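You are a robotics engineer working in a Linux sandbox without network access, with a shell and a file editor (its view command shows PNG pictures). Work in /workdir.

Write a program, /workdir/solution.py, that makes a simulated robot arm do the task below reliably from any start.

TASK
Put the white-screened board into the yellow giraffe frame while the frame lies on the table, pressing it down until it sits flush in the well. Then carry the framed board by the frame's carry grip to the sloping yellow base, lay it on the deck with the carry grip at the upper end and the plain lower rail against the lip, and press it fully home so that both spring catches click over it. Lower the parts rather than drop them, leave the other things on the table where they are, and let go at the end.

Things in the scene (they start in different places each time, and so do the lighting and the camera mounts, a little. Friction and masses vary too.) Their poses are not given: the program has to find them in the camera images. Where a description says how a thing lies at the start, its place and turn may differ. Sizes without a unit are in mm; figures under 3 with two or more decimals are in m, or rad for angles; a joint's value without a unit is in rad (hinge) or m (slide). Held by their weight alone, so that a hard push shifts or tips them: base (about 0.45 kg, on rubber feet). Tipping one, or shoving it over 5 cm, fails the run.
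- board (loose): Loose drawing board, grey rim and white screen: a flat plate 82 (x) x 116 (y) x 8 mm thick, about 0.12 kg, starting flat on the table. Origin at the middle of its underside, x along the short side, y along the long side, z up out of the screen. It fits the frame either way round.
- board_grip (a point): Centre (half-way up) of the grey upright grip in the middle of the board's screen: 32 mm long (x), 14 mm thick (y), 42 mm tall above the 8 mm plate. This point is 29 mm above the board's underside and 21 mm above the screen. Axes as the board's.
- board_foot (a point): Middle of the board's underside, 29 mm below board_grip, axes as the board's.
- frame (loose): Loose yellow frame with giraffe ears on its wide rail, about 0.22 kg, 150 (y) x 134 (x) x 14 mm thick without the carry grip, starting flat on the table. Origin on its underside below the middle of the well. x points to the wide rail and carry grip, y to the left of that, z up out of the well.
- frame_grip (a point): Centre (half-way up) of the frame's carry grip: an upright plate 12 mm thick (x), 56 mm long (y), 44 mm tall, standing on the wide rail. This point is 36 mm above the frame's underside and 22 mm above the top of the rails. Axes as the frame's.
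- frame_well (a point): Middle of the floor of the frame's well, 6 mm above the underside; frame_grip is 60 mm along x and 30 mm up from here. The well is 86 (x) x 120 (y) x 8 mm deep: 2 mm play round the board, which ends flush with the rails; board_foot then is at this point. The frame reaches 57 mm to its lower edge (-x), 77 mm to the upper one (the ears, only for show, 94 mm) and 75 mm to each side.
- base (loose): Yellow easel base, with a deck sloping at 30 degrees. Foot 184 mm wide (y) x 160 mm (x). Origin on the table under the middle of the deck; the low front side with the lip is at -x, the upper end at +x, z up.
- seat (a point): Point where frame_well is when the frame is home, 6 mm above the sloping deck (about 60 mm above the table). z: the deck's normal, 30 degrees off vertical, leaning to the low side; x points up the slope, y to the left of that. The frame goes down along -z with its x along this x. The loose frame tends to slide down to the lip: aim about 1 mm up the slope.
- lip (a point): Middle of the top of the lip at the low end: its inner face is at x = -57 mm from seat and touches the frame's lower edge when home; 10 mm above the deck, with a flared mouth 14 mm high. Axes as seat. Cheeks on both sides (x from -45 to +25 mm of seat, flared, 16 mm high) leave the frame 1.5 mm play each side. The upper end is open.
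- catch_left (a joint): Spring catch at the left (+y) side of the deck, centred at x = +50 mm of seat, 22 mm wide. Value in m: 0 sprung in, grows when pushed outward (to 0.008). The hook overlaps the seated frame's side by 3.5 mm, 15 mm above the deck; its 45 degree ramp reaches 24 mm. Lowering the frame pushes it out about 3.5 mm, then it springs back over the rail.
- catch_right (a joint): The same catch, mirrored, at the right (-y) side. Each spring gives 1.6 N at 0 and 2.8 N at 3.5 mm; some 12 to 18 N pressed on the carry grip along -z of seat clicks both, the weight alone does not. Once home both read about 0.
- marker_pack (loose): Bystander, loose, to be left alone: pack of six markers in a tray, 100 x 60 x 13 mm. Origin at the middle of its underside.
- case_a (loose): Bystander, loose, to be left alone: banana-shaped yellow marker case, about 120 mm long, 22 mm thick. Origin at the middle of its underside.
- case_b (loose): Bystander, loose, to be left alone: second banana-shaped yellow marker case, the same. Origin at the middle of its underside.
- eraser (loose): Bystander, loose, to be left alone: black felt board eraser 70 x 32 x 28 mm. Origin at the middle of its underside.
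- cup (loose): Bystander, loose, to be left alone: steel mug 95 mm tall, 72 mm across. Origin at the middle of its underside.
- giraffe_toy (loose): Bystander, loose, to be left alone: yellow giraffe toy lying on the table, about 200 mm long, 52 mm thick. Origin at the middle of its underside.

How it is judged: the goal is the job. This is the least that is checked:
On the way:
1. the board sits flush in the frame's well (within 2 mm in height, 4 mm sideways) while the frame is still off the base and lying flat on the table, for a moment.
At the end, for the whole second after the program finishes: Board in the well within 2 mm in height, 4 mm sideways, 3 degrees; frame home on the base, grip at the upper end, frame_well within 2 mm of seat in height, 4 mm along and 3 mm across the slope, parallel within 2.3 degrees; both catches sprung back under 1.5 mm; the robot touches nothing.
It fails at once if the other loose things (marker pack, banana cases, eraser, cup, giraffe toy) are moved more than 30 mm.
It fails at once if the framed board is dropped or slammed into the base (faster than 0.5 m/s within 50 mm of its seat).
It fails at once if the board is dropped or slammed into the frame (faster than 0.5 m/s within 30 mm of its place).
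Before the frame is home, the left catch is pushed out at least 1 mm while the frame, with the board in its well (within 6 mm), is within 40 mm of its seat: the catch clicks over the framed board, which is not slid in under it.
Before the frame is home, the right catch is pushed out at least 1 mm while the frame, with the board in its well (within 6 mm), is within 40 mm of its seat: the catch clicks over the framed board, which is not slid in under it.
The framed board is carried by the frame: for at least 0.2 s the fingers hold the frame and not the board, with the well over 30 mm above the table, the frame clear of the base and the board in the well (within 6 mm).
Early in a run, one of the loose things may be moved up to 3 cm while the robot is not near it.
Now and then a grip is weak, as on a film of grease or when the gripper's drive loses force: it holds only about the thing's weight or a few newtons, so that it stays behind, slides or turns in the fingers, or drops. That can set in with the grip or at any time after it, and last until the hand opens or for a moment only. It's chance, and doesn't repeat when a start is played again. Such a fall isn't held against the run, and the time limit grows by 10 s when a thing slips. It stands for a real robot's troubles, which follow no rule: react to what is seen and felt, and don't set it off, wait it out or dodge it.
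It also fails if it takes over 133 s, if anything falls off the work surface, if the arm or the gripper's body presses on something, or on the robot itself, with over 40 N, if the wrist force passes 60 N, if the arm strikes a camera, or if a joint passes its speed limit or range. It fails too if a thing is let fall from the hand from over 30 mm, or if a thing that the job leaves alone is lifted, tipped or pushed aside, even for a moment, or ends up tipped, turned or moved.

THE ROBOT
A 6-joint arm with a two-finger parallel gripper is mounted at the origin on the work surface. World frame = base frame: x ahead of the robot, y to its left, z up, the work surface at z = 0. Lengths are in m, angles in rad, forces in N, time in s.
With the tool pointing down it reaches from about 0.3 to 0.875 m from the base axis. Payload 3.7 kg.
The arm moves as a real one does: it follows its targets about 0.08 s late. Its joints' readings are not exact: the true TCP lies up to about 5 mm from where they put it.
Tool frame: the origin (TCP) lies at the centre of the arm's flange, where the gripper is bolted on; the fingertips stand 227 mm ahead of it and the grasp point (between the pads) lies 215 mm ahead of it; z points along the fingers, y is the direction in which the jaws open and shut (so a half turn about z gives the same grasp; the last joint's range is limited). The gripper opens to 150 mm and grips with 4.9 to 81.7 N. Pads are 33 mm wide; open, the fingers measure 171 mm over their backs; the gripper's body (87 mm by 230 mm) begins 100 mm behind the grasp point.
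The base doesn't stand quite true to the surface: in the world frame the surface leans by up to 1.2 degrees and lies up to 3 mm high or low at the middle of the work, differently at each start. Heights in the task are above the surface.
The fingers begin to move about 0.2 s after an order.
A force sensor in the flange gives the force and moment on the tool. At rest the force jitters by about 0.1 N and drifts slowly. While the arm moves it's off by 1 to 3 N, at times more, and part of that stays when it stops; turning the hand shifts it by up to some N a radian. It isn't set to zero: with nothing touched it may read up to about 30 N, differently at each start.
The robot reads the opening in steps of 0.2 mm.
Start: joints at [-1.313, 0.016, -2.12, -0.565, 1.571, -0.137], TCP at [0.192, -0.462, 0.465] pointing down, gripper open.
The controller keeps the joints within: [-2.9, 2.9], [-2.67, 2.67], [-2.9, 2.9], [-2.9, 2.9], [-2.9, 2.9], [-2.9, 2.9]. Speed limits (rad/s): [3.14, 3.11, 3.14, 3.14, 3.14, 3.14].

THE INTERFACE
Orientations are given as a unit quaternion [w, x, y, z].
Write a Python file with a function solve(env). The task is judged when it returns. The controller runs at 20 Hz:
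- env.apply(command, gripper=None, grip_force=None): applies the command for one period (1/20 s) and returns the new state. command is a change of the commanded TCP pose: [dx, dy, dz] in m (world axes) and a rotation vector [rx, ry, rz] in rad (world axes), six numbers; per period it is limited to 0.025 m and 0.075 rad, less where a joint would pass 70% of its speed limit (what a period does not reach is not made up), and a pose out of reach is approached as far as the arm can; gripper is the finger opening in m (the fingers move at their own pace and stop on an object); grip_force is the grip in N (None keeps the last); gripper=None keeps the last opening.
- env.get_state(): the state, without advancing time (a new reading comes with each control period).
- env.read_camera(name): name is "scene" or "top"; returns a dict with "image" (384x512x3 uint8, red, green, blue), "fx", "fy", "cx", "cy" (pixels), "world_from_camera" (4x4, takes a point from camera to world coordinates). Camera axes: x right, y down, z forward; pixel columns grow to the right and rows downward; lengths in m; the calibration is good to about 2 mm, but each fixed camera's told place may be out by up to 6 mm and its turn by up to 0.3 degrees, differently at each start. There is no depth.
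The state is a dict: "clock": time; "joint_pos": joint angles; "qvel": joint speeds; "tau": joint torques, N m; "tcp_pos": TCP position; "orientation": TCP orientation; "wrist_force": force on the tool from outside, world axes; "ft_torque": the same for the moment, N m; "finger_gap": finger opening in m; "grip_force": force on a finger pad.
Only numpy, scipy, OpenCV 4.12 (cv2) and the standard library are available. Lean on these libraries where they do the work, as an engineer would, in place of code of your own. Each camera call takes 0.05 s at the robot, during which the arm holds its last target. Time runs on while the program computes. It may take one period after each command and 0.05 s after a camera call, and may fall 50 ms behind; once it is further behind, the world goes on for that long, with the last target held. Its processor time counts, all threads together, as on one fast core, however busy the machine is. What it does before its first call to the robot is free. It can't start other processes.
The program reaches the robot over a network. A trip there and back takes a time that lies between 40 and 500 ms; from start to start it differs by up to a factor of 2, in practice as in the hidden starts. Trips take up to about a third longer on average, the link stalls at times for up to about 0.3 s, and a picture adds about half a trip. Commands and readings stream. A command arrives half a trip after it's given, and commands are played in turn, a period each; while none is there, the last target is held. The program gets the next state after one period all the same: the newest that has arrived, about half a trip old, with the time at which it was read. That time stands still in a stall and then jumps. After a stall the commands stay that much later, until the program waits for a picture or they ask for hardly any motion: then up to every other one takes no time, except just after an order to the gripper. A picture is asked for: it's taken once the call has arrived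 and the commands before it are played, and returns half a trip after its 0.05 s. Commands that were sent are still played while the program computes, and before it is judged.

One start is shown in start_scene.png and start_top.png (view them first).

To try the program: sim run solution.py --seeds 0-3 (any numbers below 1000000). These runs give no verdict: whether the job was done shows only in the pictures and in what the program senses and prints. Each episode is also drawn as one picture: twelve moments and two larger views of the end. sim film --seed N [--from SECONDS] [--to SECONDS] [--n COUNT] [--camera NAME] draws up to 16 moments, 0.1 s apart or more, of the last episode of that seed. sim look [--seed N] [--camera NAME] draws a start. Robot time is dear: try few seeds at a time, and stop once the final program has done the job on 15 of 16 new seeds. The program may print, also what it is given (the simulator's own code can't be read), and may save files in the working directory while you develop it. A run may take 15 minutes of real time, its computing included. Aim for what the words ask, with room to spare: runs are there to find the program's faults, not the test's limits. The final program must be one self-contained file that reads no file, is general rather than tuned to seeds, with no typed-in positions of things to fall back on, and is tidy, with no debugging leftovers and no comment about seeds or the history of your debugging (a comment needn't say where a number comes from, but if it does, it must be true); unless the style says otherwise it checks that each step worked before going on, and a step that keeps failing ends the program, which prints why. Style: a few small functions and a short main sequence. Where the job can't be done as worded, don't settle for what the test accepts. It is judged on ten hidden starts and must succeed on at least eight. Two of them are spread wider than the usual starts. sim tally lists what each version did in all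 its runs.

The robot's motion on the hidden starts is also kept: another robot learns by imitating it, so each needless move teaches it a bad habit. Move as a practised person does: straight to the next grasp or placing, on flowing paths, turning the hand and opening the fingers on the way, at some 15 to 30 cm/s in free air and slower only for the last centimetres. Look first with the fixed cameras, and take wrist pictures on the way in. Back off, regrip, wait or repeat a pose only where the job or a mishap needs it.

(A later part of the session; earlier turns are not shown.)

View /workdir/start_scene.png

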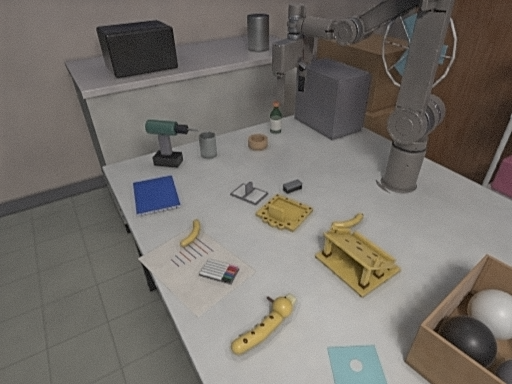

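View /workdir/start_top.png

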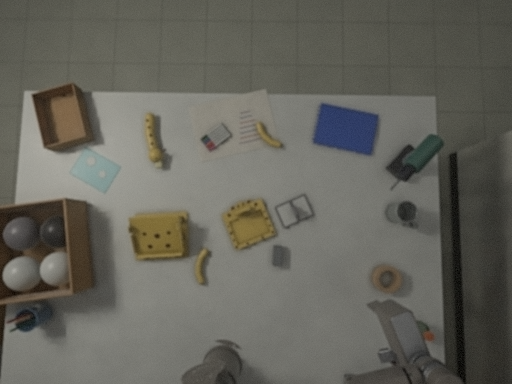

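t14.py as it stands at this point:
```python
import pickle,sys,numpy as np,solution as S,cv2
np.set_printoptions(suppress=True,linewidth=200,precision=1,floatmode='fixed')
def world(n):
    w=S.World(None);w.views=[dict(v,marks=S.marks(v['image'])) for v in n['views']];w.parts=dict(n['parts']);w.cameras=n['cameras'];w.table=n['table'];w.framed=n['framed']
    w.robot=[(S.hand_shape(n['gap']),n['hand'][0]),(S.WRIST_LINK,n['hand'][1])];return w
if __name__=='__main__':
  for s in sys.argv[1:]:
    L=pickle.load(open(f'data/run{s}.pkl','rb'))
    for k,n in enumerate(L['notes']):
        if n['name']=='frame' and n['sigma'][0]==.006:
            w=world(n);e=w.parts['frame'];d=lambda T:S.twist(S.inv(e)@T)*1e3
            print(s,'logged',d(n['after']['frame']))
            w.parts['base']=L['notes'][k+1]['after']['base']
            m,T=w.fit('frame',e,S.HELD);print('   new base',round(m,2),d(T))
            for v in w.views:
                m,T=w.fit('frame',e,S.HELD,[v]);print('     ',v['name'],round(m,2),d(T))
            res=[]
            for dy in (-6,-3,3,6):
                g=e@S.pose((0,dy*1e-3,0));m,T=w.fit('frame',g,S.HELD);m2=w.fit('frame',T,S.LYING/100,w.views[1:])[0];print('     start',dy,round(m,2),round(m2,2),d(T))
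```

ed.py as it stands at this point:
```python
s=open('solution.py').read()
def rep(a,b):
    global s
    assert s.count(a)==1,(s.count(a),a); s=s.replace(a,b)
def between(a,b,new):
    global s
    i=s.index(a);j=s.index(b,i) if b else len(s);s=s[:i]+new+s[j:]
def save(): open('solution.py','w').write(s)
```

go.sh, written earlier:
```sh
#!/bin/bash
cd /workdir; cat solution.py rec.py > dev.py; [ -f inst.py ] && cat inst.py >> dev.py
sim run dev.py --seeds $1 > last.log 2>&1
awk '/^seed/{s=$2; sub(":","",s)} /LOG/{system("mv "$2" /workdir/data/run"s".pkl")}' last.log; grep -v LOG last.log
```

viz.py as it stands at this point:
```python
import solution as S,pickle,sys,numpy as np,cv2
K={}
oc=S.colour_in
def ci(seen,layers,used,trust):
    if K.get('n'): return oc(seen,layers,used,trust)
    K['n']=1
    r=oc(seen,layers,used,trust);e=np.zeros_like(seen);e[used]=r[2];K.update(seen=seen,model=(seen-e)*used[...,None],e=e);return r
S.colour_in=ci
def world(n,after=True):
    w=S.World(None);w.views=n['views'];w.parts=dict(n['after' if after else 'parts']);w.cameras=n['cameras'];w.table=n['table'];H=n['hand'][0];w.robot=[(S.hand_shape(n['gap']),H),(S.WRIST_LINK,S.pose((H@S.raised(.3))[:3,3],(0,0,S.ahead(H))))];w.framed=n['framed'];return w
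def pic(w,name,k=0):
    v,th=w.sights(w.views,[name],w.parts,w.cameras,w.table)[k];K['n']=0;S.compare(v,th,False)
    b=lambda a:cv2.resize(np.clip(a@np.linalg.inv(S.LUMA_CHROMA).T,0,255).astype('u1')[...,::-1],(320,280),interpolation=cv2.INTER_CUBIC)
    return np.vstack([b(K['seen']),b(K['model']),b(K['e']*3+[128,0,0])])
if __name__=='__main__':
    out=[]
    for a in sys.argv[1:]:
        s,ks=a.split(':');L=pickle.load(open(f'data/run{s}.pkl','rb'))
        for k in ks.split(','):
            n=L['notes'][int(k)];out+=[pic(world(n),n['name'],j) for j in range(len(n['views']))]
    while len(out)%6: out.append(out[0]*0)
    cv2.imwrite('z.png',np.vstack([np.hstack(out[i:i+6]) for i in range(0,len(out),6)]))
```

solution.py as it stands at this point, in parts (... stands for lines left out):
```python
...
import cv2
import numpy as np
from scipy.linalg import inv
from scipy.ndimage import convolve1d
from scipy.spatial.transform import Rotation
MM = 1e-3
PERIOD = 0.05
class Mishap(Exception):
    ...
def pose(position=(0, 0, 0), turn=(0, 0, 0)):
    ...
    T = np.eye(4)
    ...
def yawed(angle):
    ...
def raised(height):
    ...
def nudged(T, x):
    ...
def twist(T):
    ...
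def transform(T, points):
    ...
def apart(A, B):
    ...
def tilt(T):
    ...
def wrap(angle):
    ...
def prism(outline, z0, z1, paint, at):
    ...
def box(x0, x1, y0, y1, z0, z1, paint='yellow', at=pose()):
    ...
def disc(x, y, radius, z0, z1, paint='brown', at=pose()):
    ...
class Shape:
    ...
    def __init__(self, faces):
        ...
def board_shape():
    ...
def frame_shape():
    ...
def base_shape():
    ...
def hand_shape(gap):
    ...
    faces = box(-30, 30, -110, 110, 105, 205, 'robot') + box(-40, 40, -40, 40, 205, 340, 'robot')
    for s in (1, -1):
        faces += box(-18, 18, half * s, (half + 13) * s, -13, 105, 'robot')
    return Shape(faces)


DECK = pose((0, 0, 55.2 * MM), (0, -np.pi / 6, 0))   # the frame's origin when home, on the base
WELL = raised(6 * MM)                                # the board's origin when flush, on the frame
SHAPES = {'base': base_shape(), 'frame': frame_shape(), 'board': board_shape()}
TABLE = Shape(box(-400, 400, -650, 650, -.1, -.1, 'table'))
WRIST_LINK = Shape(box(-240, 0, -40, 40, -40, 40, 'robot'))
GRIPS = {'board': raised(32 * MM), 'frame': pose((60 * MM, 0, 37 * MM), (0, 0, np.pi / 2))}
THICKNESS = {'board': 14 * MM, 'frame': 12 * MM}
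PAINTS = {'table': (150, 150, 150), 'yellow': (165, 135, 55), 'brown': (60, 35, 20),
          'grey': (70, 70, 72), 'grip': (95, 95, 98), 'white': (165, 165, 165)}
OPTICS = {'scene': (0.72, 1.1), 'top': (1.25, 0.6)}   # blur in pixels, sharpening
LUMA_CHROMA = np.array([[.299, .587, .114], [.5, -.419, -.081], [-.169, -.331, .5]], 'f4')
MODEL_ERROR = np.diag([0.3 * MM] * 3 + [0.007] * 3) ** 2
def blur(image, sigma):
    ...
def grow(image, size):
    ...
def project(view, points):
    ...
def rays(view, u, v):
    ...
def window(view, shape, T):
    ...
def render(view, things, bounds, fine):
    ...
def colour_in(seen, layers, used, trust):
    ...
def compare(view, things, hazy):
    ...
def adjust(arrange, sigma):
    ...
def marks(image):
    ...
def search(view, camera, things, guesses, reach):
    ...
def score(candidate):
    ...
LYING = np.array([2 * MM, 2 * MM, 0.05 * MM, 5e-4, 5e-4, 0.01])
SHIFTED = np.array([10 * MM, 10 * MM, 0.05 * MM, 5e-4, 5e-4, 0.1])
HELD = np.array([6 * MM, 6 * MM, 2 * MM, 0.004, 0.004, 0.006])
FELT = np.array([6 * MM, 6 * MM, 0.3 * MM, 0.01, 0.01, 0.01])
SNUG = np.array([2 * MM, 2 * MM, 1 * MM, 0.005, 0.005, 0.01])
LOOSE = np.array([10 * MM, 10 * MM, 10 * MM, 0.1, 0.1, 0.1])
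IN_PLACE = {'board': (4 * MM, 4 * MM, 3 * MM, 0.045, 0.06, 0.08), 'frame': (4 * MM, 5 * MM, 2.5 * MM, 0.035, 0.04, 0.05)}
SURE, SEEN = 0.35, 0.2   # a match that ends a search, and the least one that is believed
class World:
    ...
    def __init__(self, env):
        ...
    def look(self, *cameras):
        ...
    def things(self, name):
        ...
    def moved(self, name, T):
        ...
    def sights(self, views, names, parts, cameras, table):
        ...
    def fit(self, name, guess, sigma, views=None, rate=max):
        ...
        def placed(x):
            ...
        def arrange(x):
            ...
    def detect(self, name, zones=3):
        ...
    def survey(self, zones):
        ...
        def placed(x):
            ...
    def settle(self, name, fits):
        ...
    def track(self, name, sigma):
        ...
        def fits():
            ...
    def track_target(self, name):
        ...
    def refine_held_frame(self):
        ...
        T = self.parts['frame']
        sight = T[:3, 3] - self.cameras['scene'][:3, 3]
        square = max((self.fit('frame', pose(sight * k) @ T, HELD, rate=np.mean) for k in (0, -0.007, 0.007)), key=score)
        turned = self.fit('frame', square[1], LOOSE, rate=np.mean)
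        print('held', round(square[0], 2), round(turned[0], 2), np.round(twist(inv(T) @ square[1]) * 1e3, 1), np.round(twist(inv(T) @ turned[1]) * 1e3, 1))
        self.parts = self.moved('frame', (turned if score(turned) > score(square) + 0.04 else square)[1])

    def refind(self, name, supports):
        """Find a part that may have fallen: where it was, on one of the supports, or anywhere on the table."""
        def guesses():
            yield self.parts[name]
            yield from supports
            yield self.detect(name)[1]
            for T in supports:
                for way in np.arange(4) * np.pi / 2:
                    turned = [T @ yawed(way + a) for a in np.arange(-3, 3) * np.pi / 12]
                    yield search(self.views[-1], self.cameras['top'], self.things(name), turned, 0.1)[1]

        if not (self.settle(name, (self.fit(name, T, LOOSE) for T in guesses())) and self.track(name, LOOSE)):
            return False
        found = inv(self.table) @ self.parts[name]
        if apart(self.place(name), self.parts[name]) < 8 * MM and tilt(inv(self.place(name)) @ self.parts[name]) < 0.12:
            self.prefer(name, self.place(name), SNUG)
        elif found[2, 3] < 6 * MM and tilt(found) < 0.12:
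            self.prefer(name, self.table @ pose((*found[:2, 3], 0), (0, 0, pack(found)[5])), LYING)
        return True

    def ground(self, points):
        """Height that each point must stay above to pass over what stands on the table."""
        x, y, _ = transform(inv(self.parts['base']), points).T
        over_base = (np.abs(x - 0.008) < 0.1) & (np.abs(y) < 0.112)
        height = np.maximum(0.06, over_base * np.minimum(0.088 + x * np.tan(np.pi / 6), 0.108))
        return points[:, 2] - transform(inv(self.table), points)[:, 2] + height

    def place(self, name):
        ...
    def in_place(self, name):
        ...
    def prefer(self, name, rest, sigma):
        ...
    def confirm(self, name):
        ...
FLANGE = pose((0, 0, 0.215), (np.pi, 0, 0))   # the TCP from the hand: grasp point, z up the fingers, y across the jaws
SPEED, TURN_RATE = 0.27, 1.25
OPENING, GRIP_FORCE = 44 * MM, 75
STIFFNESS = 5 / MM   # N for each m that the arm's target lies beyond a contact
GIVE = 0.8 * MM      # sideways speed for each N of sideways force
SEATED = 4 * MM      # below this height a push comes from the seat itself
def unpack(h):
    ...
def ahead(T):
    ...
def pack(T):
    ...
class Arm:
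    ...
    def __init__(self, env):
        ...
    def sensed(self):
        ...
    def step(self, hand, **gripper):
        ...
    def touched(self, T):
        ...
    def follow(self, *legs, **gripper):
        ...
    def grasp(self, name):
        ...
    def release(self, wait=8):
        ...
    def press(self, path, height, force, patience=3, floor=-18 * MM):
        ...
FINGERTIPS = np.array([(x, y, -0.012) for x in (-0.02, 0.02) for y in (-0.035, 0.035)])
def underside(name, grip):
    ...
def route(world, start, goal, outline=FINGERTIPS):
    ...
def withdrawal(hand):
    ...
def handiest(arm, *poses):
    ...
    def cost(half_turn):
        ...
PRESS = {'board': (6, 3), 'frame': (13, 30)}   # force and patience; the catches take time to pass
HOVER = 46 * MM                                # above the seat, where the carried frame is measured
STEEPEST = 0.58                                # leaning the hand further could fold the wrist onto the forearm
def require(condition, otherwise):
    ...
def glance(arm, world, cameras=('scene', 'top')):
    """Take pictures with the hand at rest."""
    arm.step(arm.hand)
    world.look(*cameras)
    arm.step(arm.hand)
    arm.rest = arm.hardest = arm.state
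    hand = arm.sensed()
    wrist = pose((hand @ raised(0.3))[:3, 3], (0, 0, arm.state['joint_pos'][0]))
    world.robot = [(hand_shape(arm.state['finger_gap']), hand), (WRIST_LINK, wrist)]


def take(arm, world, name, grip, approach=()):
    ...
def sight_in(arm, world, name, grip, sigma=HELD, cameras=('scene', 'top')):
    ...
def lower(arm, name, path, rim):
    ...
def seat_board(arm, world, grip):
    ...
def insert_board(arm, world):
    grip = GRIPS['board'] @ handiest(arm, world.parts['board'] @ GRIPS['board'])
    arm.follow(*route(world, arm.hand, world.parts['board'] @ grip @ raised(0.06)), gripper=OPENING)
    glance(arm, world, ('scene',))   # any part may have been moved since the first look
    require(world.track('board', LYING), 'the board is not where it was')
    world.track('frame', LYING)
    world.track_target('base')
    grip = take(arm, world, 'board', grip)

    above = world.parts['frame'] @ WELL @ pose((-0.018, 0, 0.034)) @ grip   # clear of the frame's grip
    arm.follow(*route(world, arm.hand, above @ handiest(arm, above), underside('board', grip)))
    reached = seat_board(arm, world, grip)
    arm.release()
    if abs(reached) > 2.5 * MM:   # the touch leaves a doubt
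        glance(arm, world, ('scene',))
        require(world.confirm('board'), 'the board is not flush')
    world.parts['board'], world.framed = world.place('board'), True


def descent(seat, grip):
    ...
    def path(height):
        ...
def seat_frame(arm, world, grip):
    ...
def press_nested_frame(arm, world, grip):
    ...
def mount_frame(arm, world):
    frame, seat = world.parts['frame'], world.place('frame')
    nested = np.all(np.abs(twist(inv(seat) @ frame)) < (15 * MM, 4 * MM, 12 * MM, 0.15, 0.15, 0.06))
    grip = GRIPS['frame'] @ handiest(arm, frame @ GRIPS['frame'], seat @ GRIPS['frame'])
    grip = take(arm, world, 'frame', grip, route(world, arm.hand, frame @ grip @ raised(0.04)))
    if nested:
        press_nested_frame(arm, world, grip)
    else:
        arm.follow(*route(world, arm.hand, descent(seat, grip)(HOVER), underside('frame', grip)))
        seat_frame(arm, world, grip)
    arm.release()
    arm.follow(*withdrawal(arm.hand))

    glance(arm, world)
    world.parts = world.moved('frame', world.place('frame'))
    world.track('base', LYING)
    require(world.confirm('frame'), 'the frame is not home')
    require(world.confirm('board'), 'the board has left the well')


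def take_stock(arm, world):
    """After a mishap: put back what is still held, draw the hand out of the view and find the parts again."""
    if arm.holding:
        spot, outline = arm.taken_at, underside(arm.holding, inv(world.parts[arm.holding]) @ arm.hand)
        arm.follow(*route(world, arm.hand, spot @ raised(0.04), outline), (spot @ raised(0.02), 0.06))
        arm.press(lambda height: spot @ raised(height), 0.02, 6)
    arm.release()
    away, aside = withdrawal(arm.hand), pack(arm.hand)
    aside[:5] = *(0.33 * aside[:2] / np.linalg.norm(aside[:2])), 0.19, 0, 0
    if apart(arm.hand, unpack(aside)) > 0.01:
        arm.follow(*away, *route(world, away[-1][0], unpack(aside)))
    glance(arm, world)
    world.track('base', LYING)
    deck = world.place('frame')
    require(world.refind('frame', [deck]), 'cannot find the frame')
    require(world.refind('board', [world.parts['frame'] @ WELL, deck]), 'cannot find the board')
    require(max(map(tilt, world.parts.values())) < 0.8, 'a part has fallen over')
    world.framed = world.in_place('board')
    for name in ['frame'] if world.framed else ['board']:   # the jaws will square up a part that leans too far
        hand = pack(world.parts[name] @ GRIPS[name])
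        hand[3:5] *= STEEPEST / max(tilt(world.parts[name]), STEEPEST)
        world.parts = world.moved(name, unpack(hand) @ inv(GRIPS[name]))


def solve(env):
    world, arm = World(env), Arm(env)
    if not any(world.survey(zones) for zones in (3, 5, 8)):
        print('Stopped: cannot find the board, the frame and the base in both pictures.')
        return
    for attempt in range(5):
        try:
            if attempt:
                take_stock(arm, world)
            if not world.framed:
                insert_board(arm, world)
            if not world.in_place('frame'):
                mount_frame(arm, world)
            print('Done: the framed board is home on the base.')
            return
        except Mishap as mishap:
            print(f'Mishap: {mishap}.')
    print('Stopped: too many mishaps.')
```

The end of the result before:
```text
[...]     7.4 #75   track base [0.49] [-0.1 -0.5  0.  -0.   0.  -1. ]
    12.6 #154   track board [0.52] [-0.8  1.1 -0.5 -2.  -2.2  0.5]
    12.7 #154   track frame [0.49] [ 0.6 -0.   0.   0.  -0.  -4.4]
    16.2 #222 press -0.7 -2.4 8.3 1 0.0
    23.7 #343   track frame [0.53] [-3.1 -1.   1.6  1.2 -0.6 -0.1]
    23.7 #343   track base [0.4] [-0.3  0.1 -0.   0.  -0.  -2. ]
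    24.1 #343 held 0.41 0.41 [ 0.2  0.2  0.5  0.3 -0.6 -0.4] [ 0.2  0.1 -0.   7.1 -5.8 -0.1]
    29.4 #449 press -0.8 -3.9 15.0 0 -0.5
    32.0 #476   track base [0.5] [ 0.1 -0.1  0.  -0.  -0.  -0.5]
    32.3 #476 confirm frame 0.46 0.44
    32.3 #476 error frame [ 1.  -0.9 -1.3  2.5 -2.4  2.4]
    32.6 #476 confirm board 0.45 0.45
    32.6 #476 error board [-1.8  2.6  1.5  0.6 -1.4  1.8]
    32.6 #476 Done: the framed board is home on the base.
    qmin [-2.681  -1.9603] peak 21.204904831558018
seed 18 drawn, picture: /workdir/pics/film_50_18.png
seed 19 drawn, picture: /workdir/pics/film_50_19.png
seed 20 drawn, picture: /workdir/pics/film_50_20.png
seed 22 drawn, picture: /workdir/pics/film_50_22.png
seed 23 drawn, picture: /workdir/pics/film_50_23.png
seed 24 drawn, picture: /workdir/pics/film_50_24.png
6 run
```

```bash
cd /workdir && export OMP_NUM_THREADS=1 OPENBLAS_NUM_THREADS=1; cat > t17.py <<'E'
from t14 import *
for s in (11,18,20,23):
    L=pickle.load(open(f'data/run{s}.pkl','rb'))
    ks=[k for k,n in enumerate(L['notes']) if n['name']=='board' and n['sigma'][0]==.006][:2]
    a,b=(L['notes'][k] for k in ks);F=a['parts']['frame']
    ray=F[:3,3]-a['cameras']['scene'][:3,3];ray=ray@F[:3,:3]
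    G=S.inv(b['hand'][0])@b['after']['board']
    w=world(a);e=a['hand'][0]@G
    m,T=w.fit('board',e,S.FELT,w.views[:1])
    print(s,ks,'ray',ray/-ray[2],'first look minus second',(T-e)[:3,3]@F[:3,:3]*1e3,round(m,2),'hover',(S.inv(F)@e)[:3,3]*1e3)
E
python3 t17.py; sed -i "s/w.views=n\['views'\];/w.views=n['views'];/" viz.py; python3 viz.py 23:3,5 18:3,5 20:3,5 11:10,12
```

View /workdir/z.png

```text
11 [9, 11] ray [ 1.4  0.7 -1.0] first look minus second [-0.2 -0.2 -0.0] 0.53 hover [-11.8   1.3  40.8]
18 [3, 5] ray [ 0.0  1.6 -1.0] first look minus second [ 0.6  0.6 -0.0] 0.48 hover [-20.8   1.1  40.5]
20 [3, 5] ray [ 0.9  1.1 -1.0] first look minus second [1.0 1.3 0.0] 0.52 hover [-10.8   6.9  41.1]
23 [3, 5] ray [ 0.0 -1.2 -1.0] first look minus second [-1.7 -3.2 -0.0] 0.43 hover [-18.8  -2.1  40.0]
```

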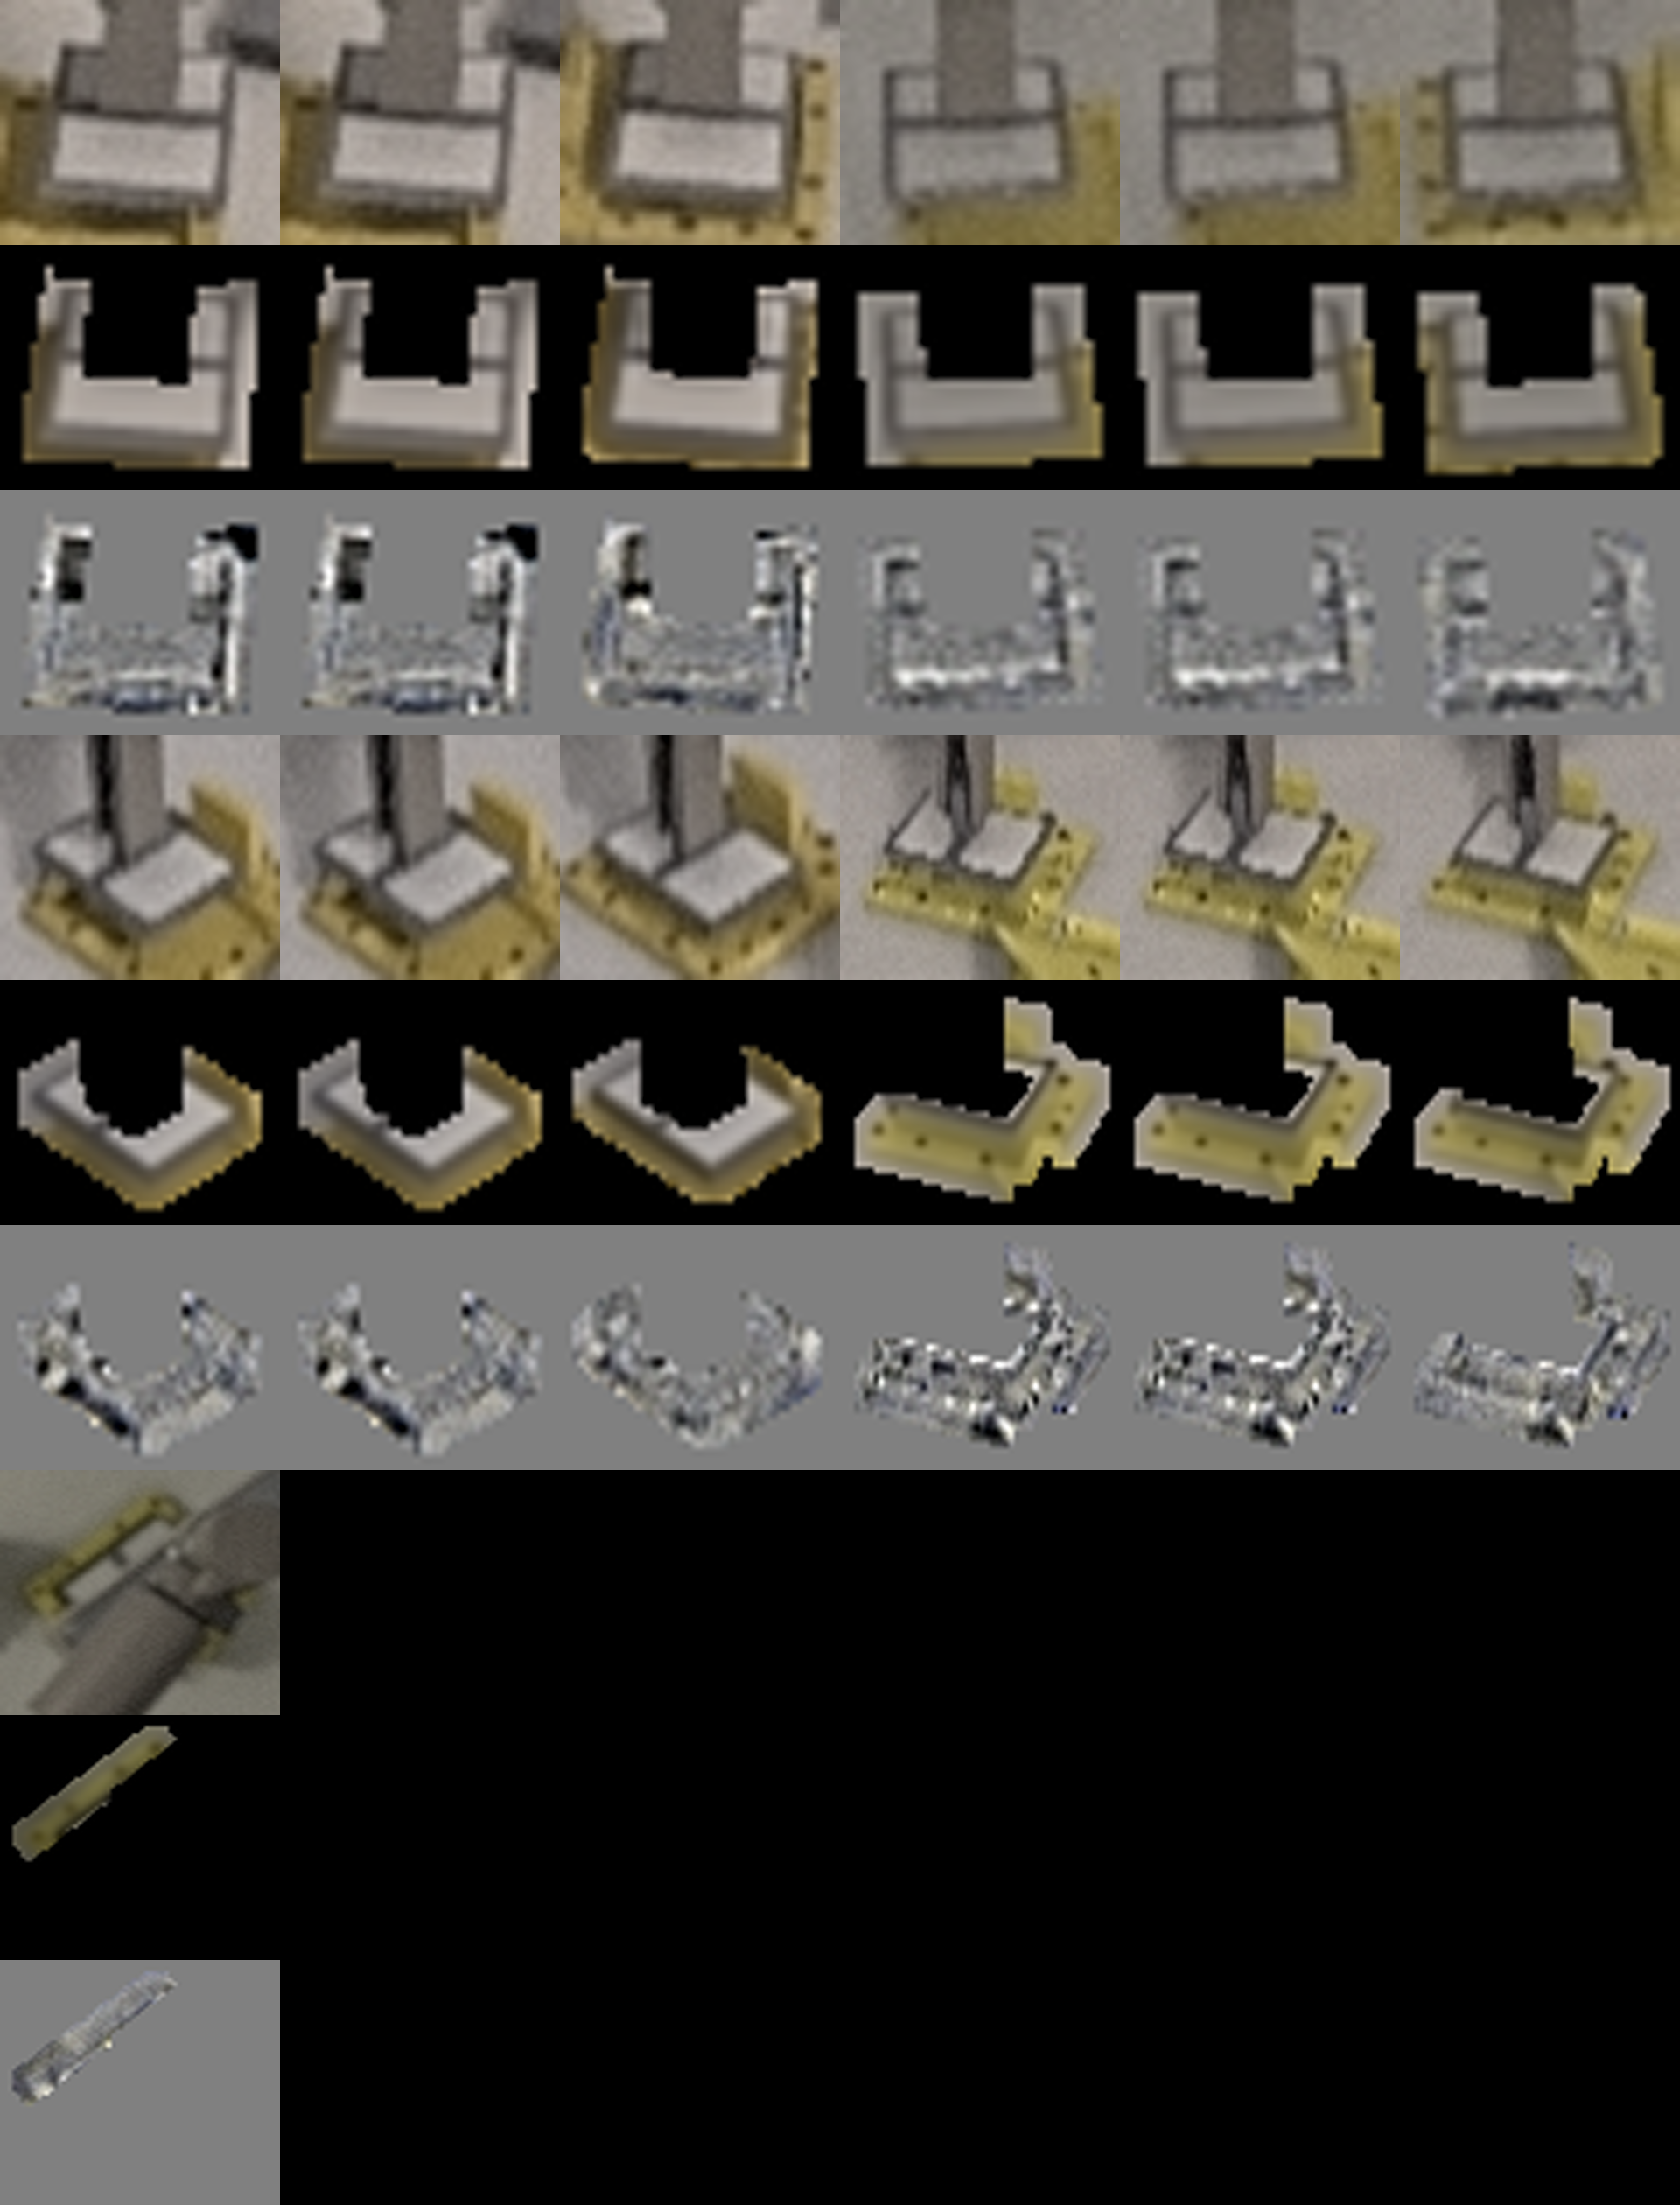

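```bash
cd /workdir && export OMP_NUM_THREADS=1 OPENBLAS_NUM_THREADS=1; python3 - <<'E'
from ed import *
rep('''    arm.release()
    arm.follow(*withdrawal(arm.hand))

    glance(arm, world)
''','''    arm.release()


def check_result(arm, world):
    arm.follow(*withdrawal(arm.hand))
    glance(arm, world)
''')
rep('''        arm.follow(*route(world, arm.hand, spot @ raised(0.04), outline), (spot @ raised(0.02), 0.06))
        arm.press(lambda height: spot @ raised(height), 0.02, 6)
''','''        arm.follow(*route(world, arm.hand, spot @ raised(0.07), outline), (spot @ raised(0.035), 0.06))
        arm.press(lambda height: spot @ raised(height), 0.035, 6)   # it may hang low in the fingers
''')
between("def solve(env):",None,'''def finish_job(arm, world):
    """Do what is still to be done."""
    if world.framed and world.in_place('frame'):
        return
    if not world.framed:
        insert_board(arm, world)
    if not world.in_place('frame'):
        mount_frame(arm, world)
    check_result(arm, world)


def solve(env):
    world, arm = World(env), Arm(env)
    if not any(world.survey(zones) for zones in (3, 5, 8)):
        print('Stopped: cannot find the board, the frame and the base in both pictures.')
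        return
    for attempt in range(5):
        try:
            if attempt:
                take_stock(arm, world)
            finish_job(arm, world)
            print('Done: the framed board is home on the base.')
            return
        except Mishap as mishap:
            print(f'Mishap: {mishap}.')
    print('Stopped: too many mishaps.')
''')
save()
E
cp inst.py inst0.py; cat >> inst.py <<'E'

_lower, _left = lower, {'frame': [0.021, 0.007], 'board': [1]}
def lower(arm, name, path, rim):
    if not _left[name]: return _lower(arm, name, path, rim)
    h = _left[name].pop(0)
    if name == 'board':
        _lower(arm, name, lambda x: path(x) @ pose((0, 0.005, 0)), rim); return 0.004
    arm.follow((path(rim + 0.008), 0.12), (path(rim + 0.004), 0.05))
    arm.press(path, rim + 0.004, 13, 30, floor=h)
    return 0
E
./go.sh 16,20 | grep -v "free"; cp inst0.py inst.py
```

```text
seed 16: ran (82.32 s, 7.81 s of it while the program computed)
  peaks (forces smoothed over 0.04 s; joint_speed as a share of its limit): {'wrist_N': 23.82, 'joint_speed': 0.45}
  printed:
    2.8 #0 survey [0.66 0.61 0.68 0.51 0.47 0.63] [-0.0011 -0.0125  0.0036] 8.072347292462316
    5.4 #36   track board [0.63] [ 0.2  0.8  0.   0.1 -0.   0.1]
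    5.4 #36   track frame [0.61] [-0.1  0.1  0.   0.   0.   0.3]
    5.5 #36   track base [0.66] [ 0.1  0.1  0.   0.  -0.   2.7]
    11.3 #122   track board [0.52] [-2.1  2.9 -0.1  4.6  0.6  0.2]
    11.5 #122   track frame [0.54] [ 0.1 -0.2  0.   0.   0.1  0.8]
    15.3 #196 press -1.1 -2.9 8.0 1 0.8
    16.6 #207 confirm board 0.5 0.56
    16.6 #207 error board [ -1.   -8.5   7.3 -55.6 -25.8 -19.7]
    16.6 #207 Mishap: the board is not flush.
    20.6 #255   track base [0.66] [ 0.1  0.  -0.  -0.   0.  -0.1]
    21.0 #255   track frame [0.53] [ 0.   0.   0.1 -0.   0.3 -0.1]
    21.2 #255 confirm frame 0.59 0.54
    21.3 #255   track board [0.57] [ 0.  -0.  -0.  -2.  -0.6 -0.4]
    21.3 #255 error board [ -1.3  -7.3   6.5 -77.2  10.2  -7.4]
    23.6 #286   track board [0.54] [ 0.6  0.   0.   0.1 -0.1  1.1]
    23.6 #286   track frame [0.55] [-0.1  0.3  0.   0.   0.   0.8]
    23.7 #286   track base [0.66] [ 0.   0.1  0.   0.  -0.   2.9]
    29.9 #409 press 1.9 0.0 0.6 7 0.0
    33.3 #447   track board [0.53] [ 1.6 -0.8 -0.1  3.8 -0.4  1.6]
    33.4 #447   track frame [0.57] [ 0.1 -0.4  0.   0.   0.1 -1.4]
    35.2 #483 press 10.2 5.6 11.9 1 -0.2
    35.9 #496 side [-1.2094  0.3255]
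    36.7 #498   track board [0.58] [-2.1  5.4  0.  13.8 -2.1  1.4]
    36.7 #498   track frame [0.53] [ 0.1 -0.6  0.   0.   0.   2. ]
    39.0 #543 press 6.8 2.7 11.4 0 -0.1
    39.7 #556 side [ 0.0023 -0.9949]
    40.6 #558   track board [0.59] [-0.3 -1.1 -0.  16.6 -2.6  0. ]
    40.6 #558   track frame [0.55] [ 0.1 -0.5  0.   0.   0.   1.9]
    43.4 #614 press 2.5 -1.3 13.0 0 0.0
    50.7 #727   track frame [0.51] [ 1.9  0.3  0.7  0.1 -0.7 -7.8]
    50.9 #727   track base [0.64] [ 0.3  0.5 -0.   0.  -0.   5.8]
    51.8 #727 held 0.48 0.46 [ 0.  -0.  -0.1  1.  -0.6 -4.2] [  0.6   0.2   0.3   8.6  -4.4 -12. ]
    53.5 #761 press 22.7 21.0 1.0 8 0.0
    56.4 #788   track base [0.64] [ 0.6  0.3  0.  -0.  -0.   8.3]
    57.1 #788 confirm frame 0.13 0.22
    57.1 #788 error frame [ -7.5  -2.5   6.5 -72.9 -26.9  44.1]
    57.1 #788 Mishap: the frame is not home.
    61.3 #840   track base [0.65] [-0.3 -0.4 -0.   0.  -0.  -1.6]
    61.6 #840   track frame [0.46] [ 0.   0.   0.   0.3 -0.9 -1. ]
    61.7 #840   track board [0.54] [ 0.1 -0.  -0.1 -1.8 -1.8 -1.3]
    62.0 #840 confirm board 0.53 0.54
    62.0 #840 error board [ 0.5  0.3  0.5 -8.3 -3.3  3.9]
    62.0 #840 error frame [ -3.   -0.1  20.4 -13.7 -60.8 -10.4]
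    62.0 #840 error frame [ -3.   -0.1  20.4 -13.7 -60.8 -10.4]
    69.0 #980 press 1.8 0.0 -0.4 7 0.0
    72.2 #1013   track frame [0.48] [ 2.8  0.1 -0.4 -3.1 -5.2 -7.6]
    72.4 #1013   track base [0.57] [-1.4  1.1 -0.   0.  -0.1 -3.1]
    73.0 #1013 held 0.47 0.49 [ 0.6  0.2  0.3 -0.9 -4.  -5.1] [  1.    0.2   0.4   5.  -19.5 -11.8]
    76.9 #1090 press 8.9 7.0 1.5 6 -0.5
    80.0 #1117   track base [0.64] [-1.4  0.1  0.  -0.  -0.  -3.6]
    80.5 #1117 confirm frame 0.5 0.48
    80.5 #1117 error frame [ 0.9 -0.2  0.7  1.9 -0.4 -2.1]
    80.8 #1117 confirm board 0.46 0.42
    80.8 #1117 error board [ 0.7  0.3  0.9 -1.3  1.  -4.6]
    80.8 #1117 Done: the framed board is home on the base.
    qmin [-2.6216 -1.9823] peak 24.498718940317993
seed 20: ran (63.21 s, 21.15 s of it while the program computed)
  peaks (forces smoothed over 0.04 s; joint_speed as a share of its limit): {'wrist_N': 18.79, 'joint_speed': 0.7}
  printed:
    2.6 #0 survey [0.53 0.55 0.64 0.65 0.41 0.61] [-0.0001 -0.0112 -0.0087] 3.19791972380233
    6.7 #71   track board [0.62] [ 0.1 -0.1 -0.   0.  -0.   4. ]
    6.8 #71   track frame [0.46, 0.48] [20.5  3.9  0.   0.   0.  -3.5]
    6.8 #71   track base [0.53] [ 0.4  0.3 -0.  -0.  -0.   0.7]
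    13.0 #169   track board [0.53] [ 6.4  5.3  2.5 -0.6 -0.4 -2.2]
    13.0 #169   track frame [0.39] [ 0.7  0.4  0.   0.   0.  -3.8]
    15.7 #223 press 3.0 -0.7 11.0 0 0.0
    16.9 #234 confirm board 0.56 0.53
    16.9 #234 error board [0.8 0.6 0.5 1.  1.1 0.3]
    24.9 #358   track frame [0.35, 0.34, -0.01, 0.34] [  2.3 -15.9   0.2  -7.3  -1.   -9.3]
    25.0 #358   track base [0.43] [-0.  -0.4 -0.  -0.  -0.   2.1]
    25.3 #358 held 0.35 0.35 [ 0.   0.   0.  -1.2 -0.2 -1.2] [-0.  -0.1  0.  -3.4 -2.   0.1]
    27.0 #391 press 22.8 21.0 0.9 6 0.0
    29.7 #418   track base [0.42] [-1.1 -1.3 -0.  -0.  -0.  -0.5]
    30.1 #418 confirm frame 0.07 0.09
    30.1 #418 Mishap: the frame is not home.
    33.4 #459   track base [0.45] [ 0.3  1.   0.  -0.  -0.  -0.5]
    40.2 #459   track frame [0.26, 0.09, 0.32] [  0.4   0.3  -1.6   5.  -38.7   1.4]
    44.6 #459   track board [0.34, 0.02, 0.1] [   4.4    0.8    5.6   -3.1 -108.4  -31. ]
    44.6 #459 error board [ 16.7   0.3  26.4  39.5  17.1 -45.5]
    47.3 #497   track board [0.18, 0.16, 0.06] [-0.  0.  0.  0.  0.  0.]
    47.3 #497 Mishap: the board is not where it was.
    50.4 #534   track base [0.43] [ 0.2  0.   0.  -0.   0.  -0.1]
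    50.9 #534   track frame [0.4] [  2.2  -1.   -4.2  -8.7 -69.4  11.5]
    55.3 #534   track board [0.32, 0.03, 0.05] [  1.6   0.2   2.  -13.4  -2.1   3. ]
    55.3 #534 Mishap: a part has fallen over.
    57.1 #545   track base [0.42] [ 0.1  0.3  0.   0.  -0.  -0.9]
    57.6 #545   track frame [0.39] [  1.1  -0.3  -0.1   0.8 -13.3   4.2]
    57.7 #545   track board [0.35] [ 0.2  0.   0.2 -2.   0.5 -1.2]
    57.7 #545 Mishap: a part has fallen over.
    59.5 #556   track base [0.42] [ 0.1  0.1  0.   0.  -0.  -0. ]
    59.8 #556   track frame [0.37] [-1.2 -0.9  3.5  2.5 51.3 10.3]
    59.9 #556   track board [0.35] [-0.   0.  -0.   0.6 -0.8  1.1]
    61.7 #576   track board [0.18, 0.18, 0.06] [0. 0. 0. 0. 0. 0.]
    61.7 #576 Mishap: the board is not where it was.
    61.7 #576 Stopped: too many mishaps.
    qmin [-2.9001 -2.4861] peak 19.95848609658646
seed 16 drawn, picture: /workdir/pics/film_52_16.png
seed 20 drawn, picture: /workdir/pics/film_52_20.png
2 run
```

```bash
cd /workdir && sim film --seed 20 --from 27 --to 62 --n 6 --camera scene; export OMP_NUM_THREADS=1 OPENBLAS_NUM_THREADS=1; python3 - <<'E'
from t14 import *
L=pickle.load(open('data/run20.pkl','rb'))
for k,n in enumerate(L['notes']):
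    P=n['after'];print(k,n['name'],S.twist(S.inv(P['base']@S.DECK)@P['frame'])*1e3,S.twist(S.inv(P['frame']@S.WELL)@P['board'])*1e3)
n=L['notes'][10];ims=[]
for v in n['views']:
    u=S.project(v,S.transform(S.inv(n['cameras'][v['name']]),[n['after']['frame'][:3,3]]))[0].astype(int)
    ims.append(cv2.resize(v['image'][u[1]-70:u[1]+70,u[0]-70:u[0]+70,::-1],None,fx=5,fy=5,interpolation=cv2.INTER_CUBIC))
cv2.imwrite('z.png',np.hstack(ims))
q=np.array([s[2]['joint_pos'] for s in L['steps']]);print(np.flatnonzero(q[:,2]<-2.85), S.twist(P['base'])*1e3)
E
```

View /workdir/z.png

```text
picture: /workdir/pics/part_4_20.png
0 board [   87.6  -222.6  -114.3  -718.9   135.8 -2683.2] [-208.5 -528.0   -6.0   -0.1   -0.0 -717.7]
1 frame [   72.3  -233.7  -105.5  -719.7   134.7 -2686.6] [-227.1 -532.7   -6.0   -0.1   -0.0 -714.1]
2 base [   71.8  -234.1  -105.2  -719.9   134.5 -2687.3] [-227.1 -532.7   -6.0   -0.1   -0.0 -714.1]
3 board [   72.3  -233.7  -105.5  -719.7   134.7 -2686.6] [-12.0   5.4  37.2  -0.4   1.3  -2.2]
4 frame [   71.9  -234.4  -105.2  -720.7   133.4 -2690.2] [-12.7   5.0  37.2  -0.4   1.3   1.6]
5 frame [ 32.7 -15.6  46.7  -5.7  -1.3  -9.3] [ 0.0  0.0 -0.0  0.0  0.0  0.0]
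6 base [ 32.7 -15.2  46.7  -6.7  -1.3 -11.1] [ 0.0  0.0 -0.0  0.0  0.0  0.0]
7 base [ 1.0  1.3 -0.6  0.3  0.0  0.4] [-0.0  0.0  0.0  0.0  0.0  0.0]
8 base [ 0.7  0.4 -0.4  0.6  0.0  0.9] [-0.0  0.0  0.0  0.0  0.0  0.0]
9 frame [-20.0   0.7 -17.6  13.4 -98.5  -5.8] [-0.0  0.0  0.0  0.0  0.0  0.0]
10 board [-20.0   0.7 -17.6  13.4 -98.5  -5.8] [ 16.7   0.3  26.4  39.5  17.1 -45.5]
11 board [-20.0   0.7 -17.6  13.4 -98.5  -5.8] [ 15.5   0.2  26.4  36.3  54.2 -44.7]
12 base [-20.2   0.7 -17.5  13.4 -98.5  -5.7] [ 15.5   0.2  26.4  36.3  54.2 -44.7]
13 frame [ -12.6    0.6  -26.6    9.0 -279.4   -2.5] [ 16.3   0.2  33.9  36.0 235.1 -52.4]
14 board [ -12.6    0.6  -26.6    9.0 -279.4   -2.5] [25.0  0.6 33.7  8.2 83.4  4.4]
15 base [ -12.7    0.4  -26.5    9.6 -279.4   -1.8] [25.0  0.6 33.7  8.2 83.4  4.4]
16 frame [ -11.1    0.9  -26.4   17.8 -299.5   -8.1] [ 24.2   0.5  33.6   0.7 103.6  11.2]
17 board [ -11.1    0.9  -26.4   17.8 -299.5   -8.1] [24.3  0.5 34.0 -2.2 96.8 18.3]
18 base [ -11.2    0.8  -26.4   17.8 -299.5   -8.0] [24.3  0.5 34.0 -2.2 96.8 18.3]
19 frame [ -14.3    0.9  -23.2   25.8 -234.5   -7.2] [ 23.9   0.6  31.6 -10.6  31.9  18.8]
20 board [ -14.3    0.9  -23.2   25.8 -234.5   -7.2] [ 24.1   0.6  32.0 -14.0  28.0  18.4]
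21 board [ -14.3    0.9  -23.2   25.8 -234.5   -7.2] [ 19.0   0.6  32.6 -13.5 188.2  17.2]
[483 484 485 486 487 488 489 490 491 492 493 494 495 496 497 498 499 500 501 502 503 504 505 506 507 508 509 510 511 512 513 514 515 516 517 518 519 520 521 522 523 524] [ 459.9 -128.2    0.6  -10.7   -9.4 -121.1]
```

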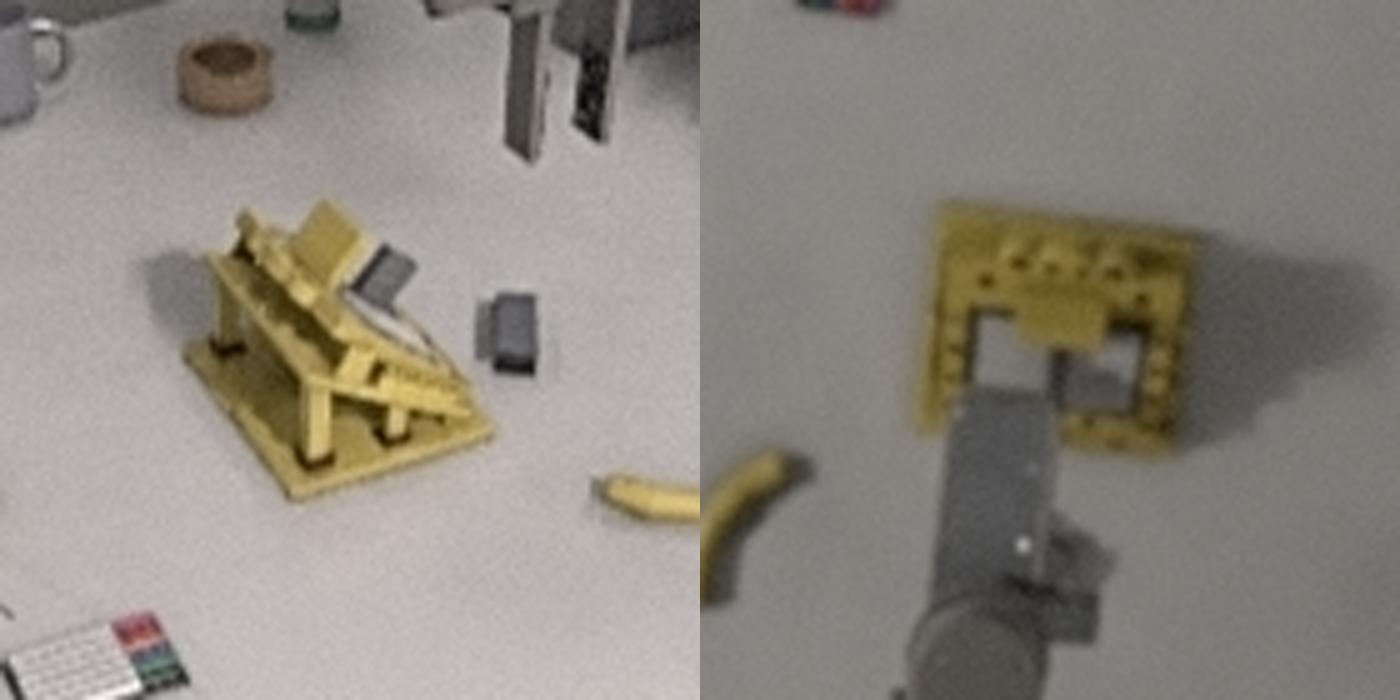

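```bash
cd /workdir && export OMP_NUM_THREADS=1 OPENBLAS_NUM_THREADS=1; python3 - <<'E'
from ed import *
between("    def refind(","    def ground(",'''    def refind(self, name, supports):
        """Find a part that may have fallen: where it was, on one of the supports, or anywhere on the table."""
        def fit(T):
            return self.fit(name, T, LOOSE, rate=lambda matches: 0.75 * max(matches) + 0.25 * min(matches))

        def fits():
            yield max(map(fit, [self.parts[name], *supports]), key=score)
            yield fit(self.detect(name)[1])
            for T in supports:
                for way in np.arange(4) * np.pi / 2:
                    turned = [T @ yawed(way + a) for a in np.arange(-3, 3) * np.pi / 12]
                    yield fit(search(self.views[-1], self.cameras['top'], self.things(name), turned, 0.1)[1])

        if not (self.settle(name, fits()) and self.settle(name, [fit(self.parts[name])])):
            return False
        on_table, in_place = (inv(T) @ self.parts[name] for T in (self.table, self.place(name)))
        if apart(in_place, pose()) < 8 * MM and tilt(in_place) < 0.12:
            self.prefer(name, self.place(name), SNUG)
        elif on_table[2, 3] < 6 * MM and tilt(on_table) < 0.12:
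            self.prefer(name, self.table @ pose((*on_table[:2, 3], 0), (0, 0, pack(on_table)[5])), LYING)
        return True

''')
rep("world.refind('frame', [deck])","world.refind('frame', [deck, deck @ PERCHED])")
rep('''WELL = raised''','''PERCHED = pose((0, 0, 11 * MM), (0, -0.19, 0))       # the frame from there, when it rests on the catches
WELL = raised''')
rep('''    away, aside = withdrawal(arm.hand), pack(arm.hand)
    aside[:5] = *(0.33 * aside[:2] / np.linalg.norm(aside[:2])), 0.19, 0, 0
    if apart(arm.hand, unpack(aside)) > 0.01:
        arm.follow(*away, *route(world, away[-1][0], unpack(aside)))
''','''    away, aside = withdrawal(arm.hand), yawed(np.arctan2(arm.hand[1, 3], arm.hand[0, 3])) @ pose((0.33, 0, 0.19))
    if apart(arm.hand, aside) > 0.01:
        arm.follow(*away, *route(world, away[-1][0], aside))
''')
rep('''    hand = arm.sensed()
    wrist =''','''    hand = arm.sensed()
    if apart(hand, arm.hand) > 4 * MM and not arm.holding:   # a joint's limit has cut a motion short
        arm.hand = hand
    wrist =''')
rep(" and not arm.holding:   # a joint",":   # a joint")
save()
E
cat > t18.py <<'E'
from t14 import *
import time
for s in (20,16):
  L=pickle.load(open(f'data/run{s}.pkl','rb'))
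  for k,n in enumerate(L['notes']):
    if n['name']=='base' and k+1<len(L['notes']) and L['notes'][k+1]['sigma'][0]==.01:
        w=world(n);t=time.time();deck=w.place('frame')
        r=w.refind('frame',[deck,deck@S.PERCHED]),w.refind('board',[w.parts['frame']@S.WELL,deck]);P=w.parts
        print(s,k,r,round(time.time()-t,1),S.twist(S.inv(deck)@P['frame'])*1e3,S.twist(S.inv(w.place('board'))@P['board'])*1e3)
E
python3 t18.py
```

```text
confirm board 0.41 0.39
20 8 (True, True) 11.5 [   2.4    1.8   10.9   10.5 -212.4    3.9] [-0.3 -1.4  0.5 -4.6 -0.0 -0.9]
20 12 (True, True) 14.3 [ -12.3    0.6  -26.8    6.6 -280.5   -2.4] [24.1  0.5 33.4 15.8 78.8  1.4]
20 15 (True, True) 14.3 [ -11.9    1.3  -26.9   13.9 -288.6  -10.1] [24.8  0.3 33.9  5.5 90.9 12.4]
20 18 (True, True) 14.1 [ -11.9    1.7  -26.3   22.4 -289.0  -15.9] [24.7  0.0 33.7 -4.9 88.5 22.5]
confirm frame 0.59 0.54
16 5 (True, True) 2.5 [ -43.3 -223.2  -38.8 -194.8  498.9 -727.3] [  1.3   7.3   6.5  77.0 -10.7  -7.2]
confirm board 0.53 0.54
16 20 (True, True) 2.1 [   2.4   -0.8   13.5  -20.4 -187.1  -10.2] [-0.4 -0.2  0.5  8.3  3.2  3.4]
```

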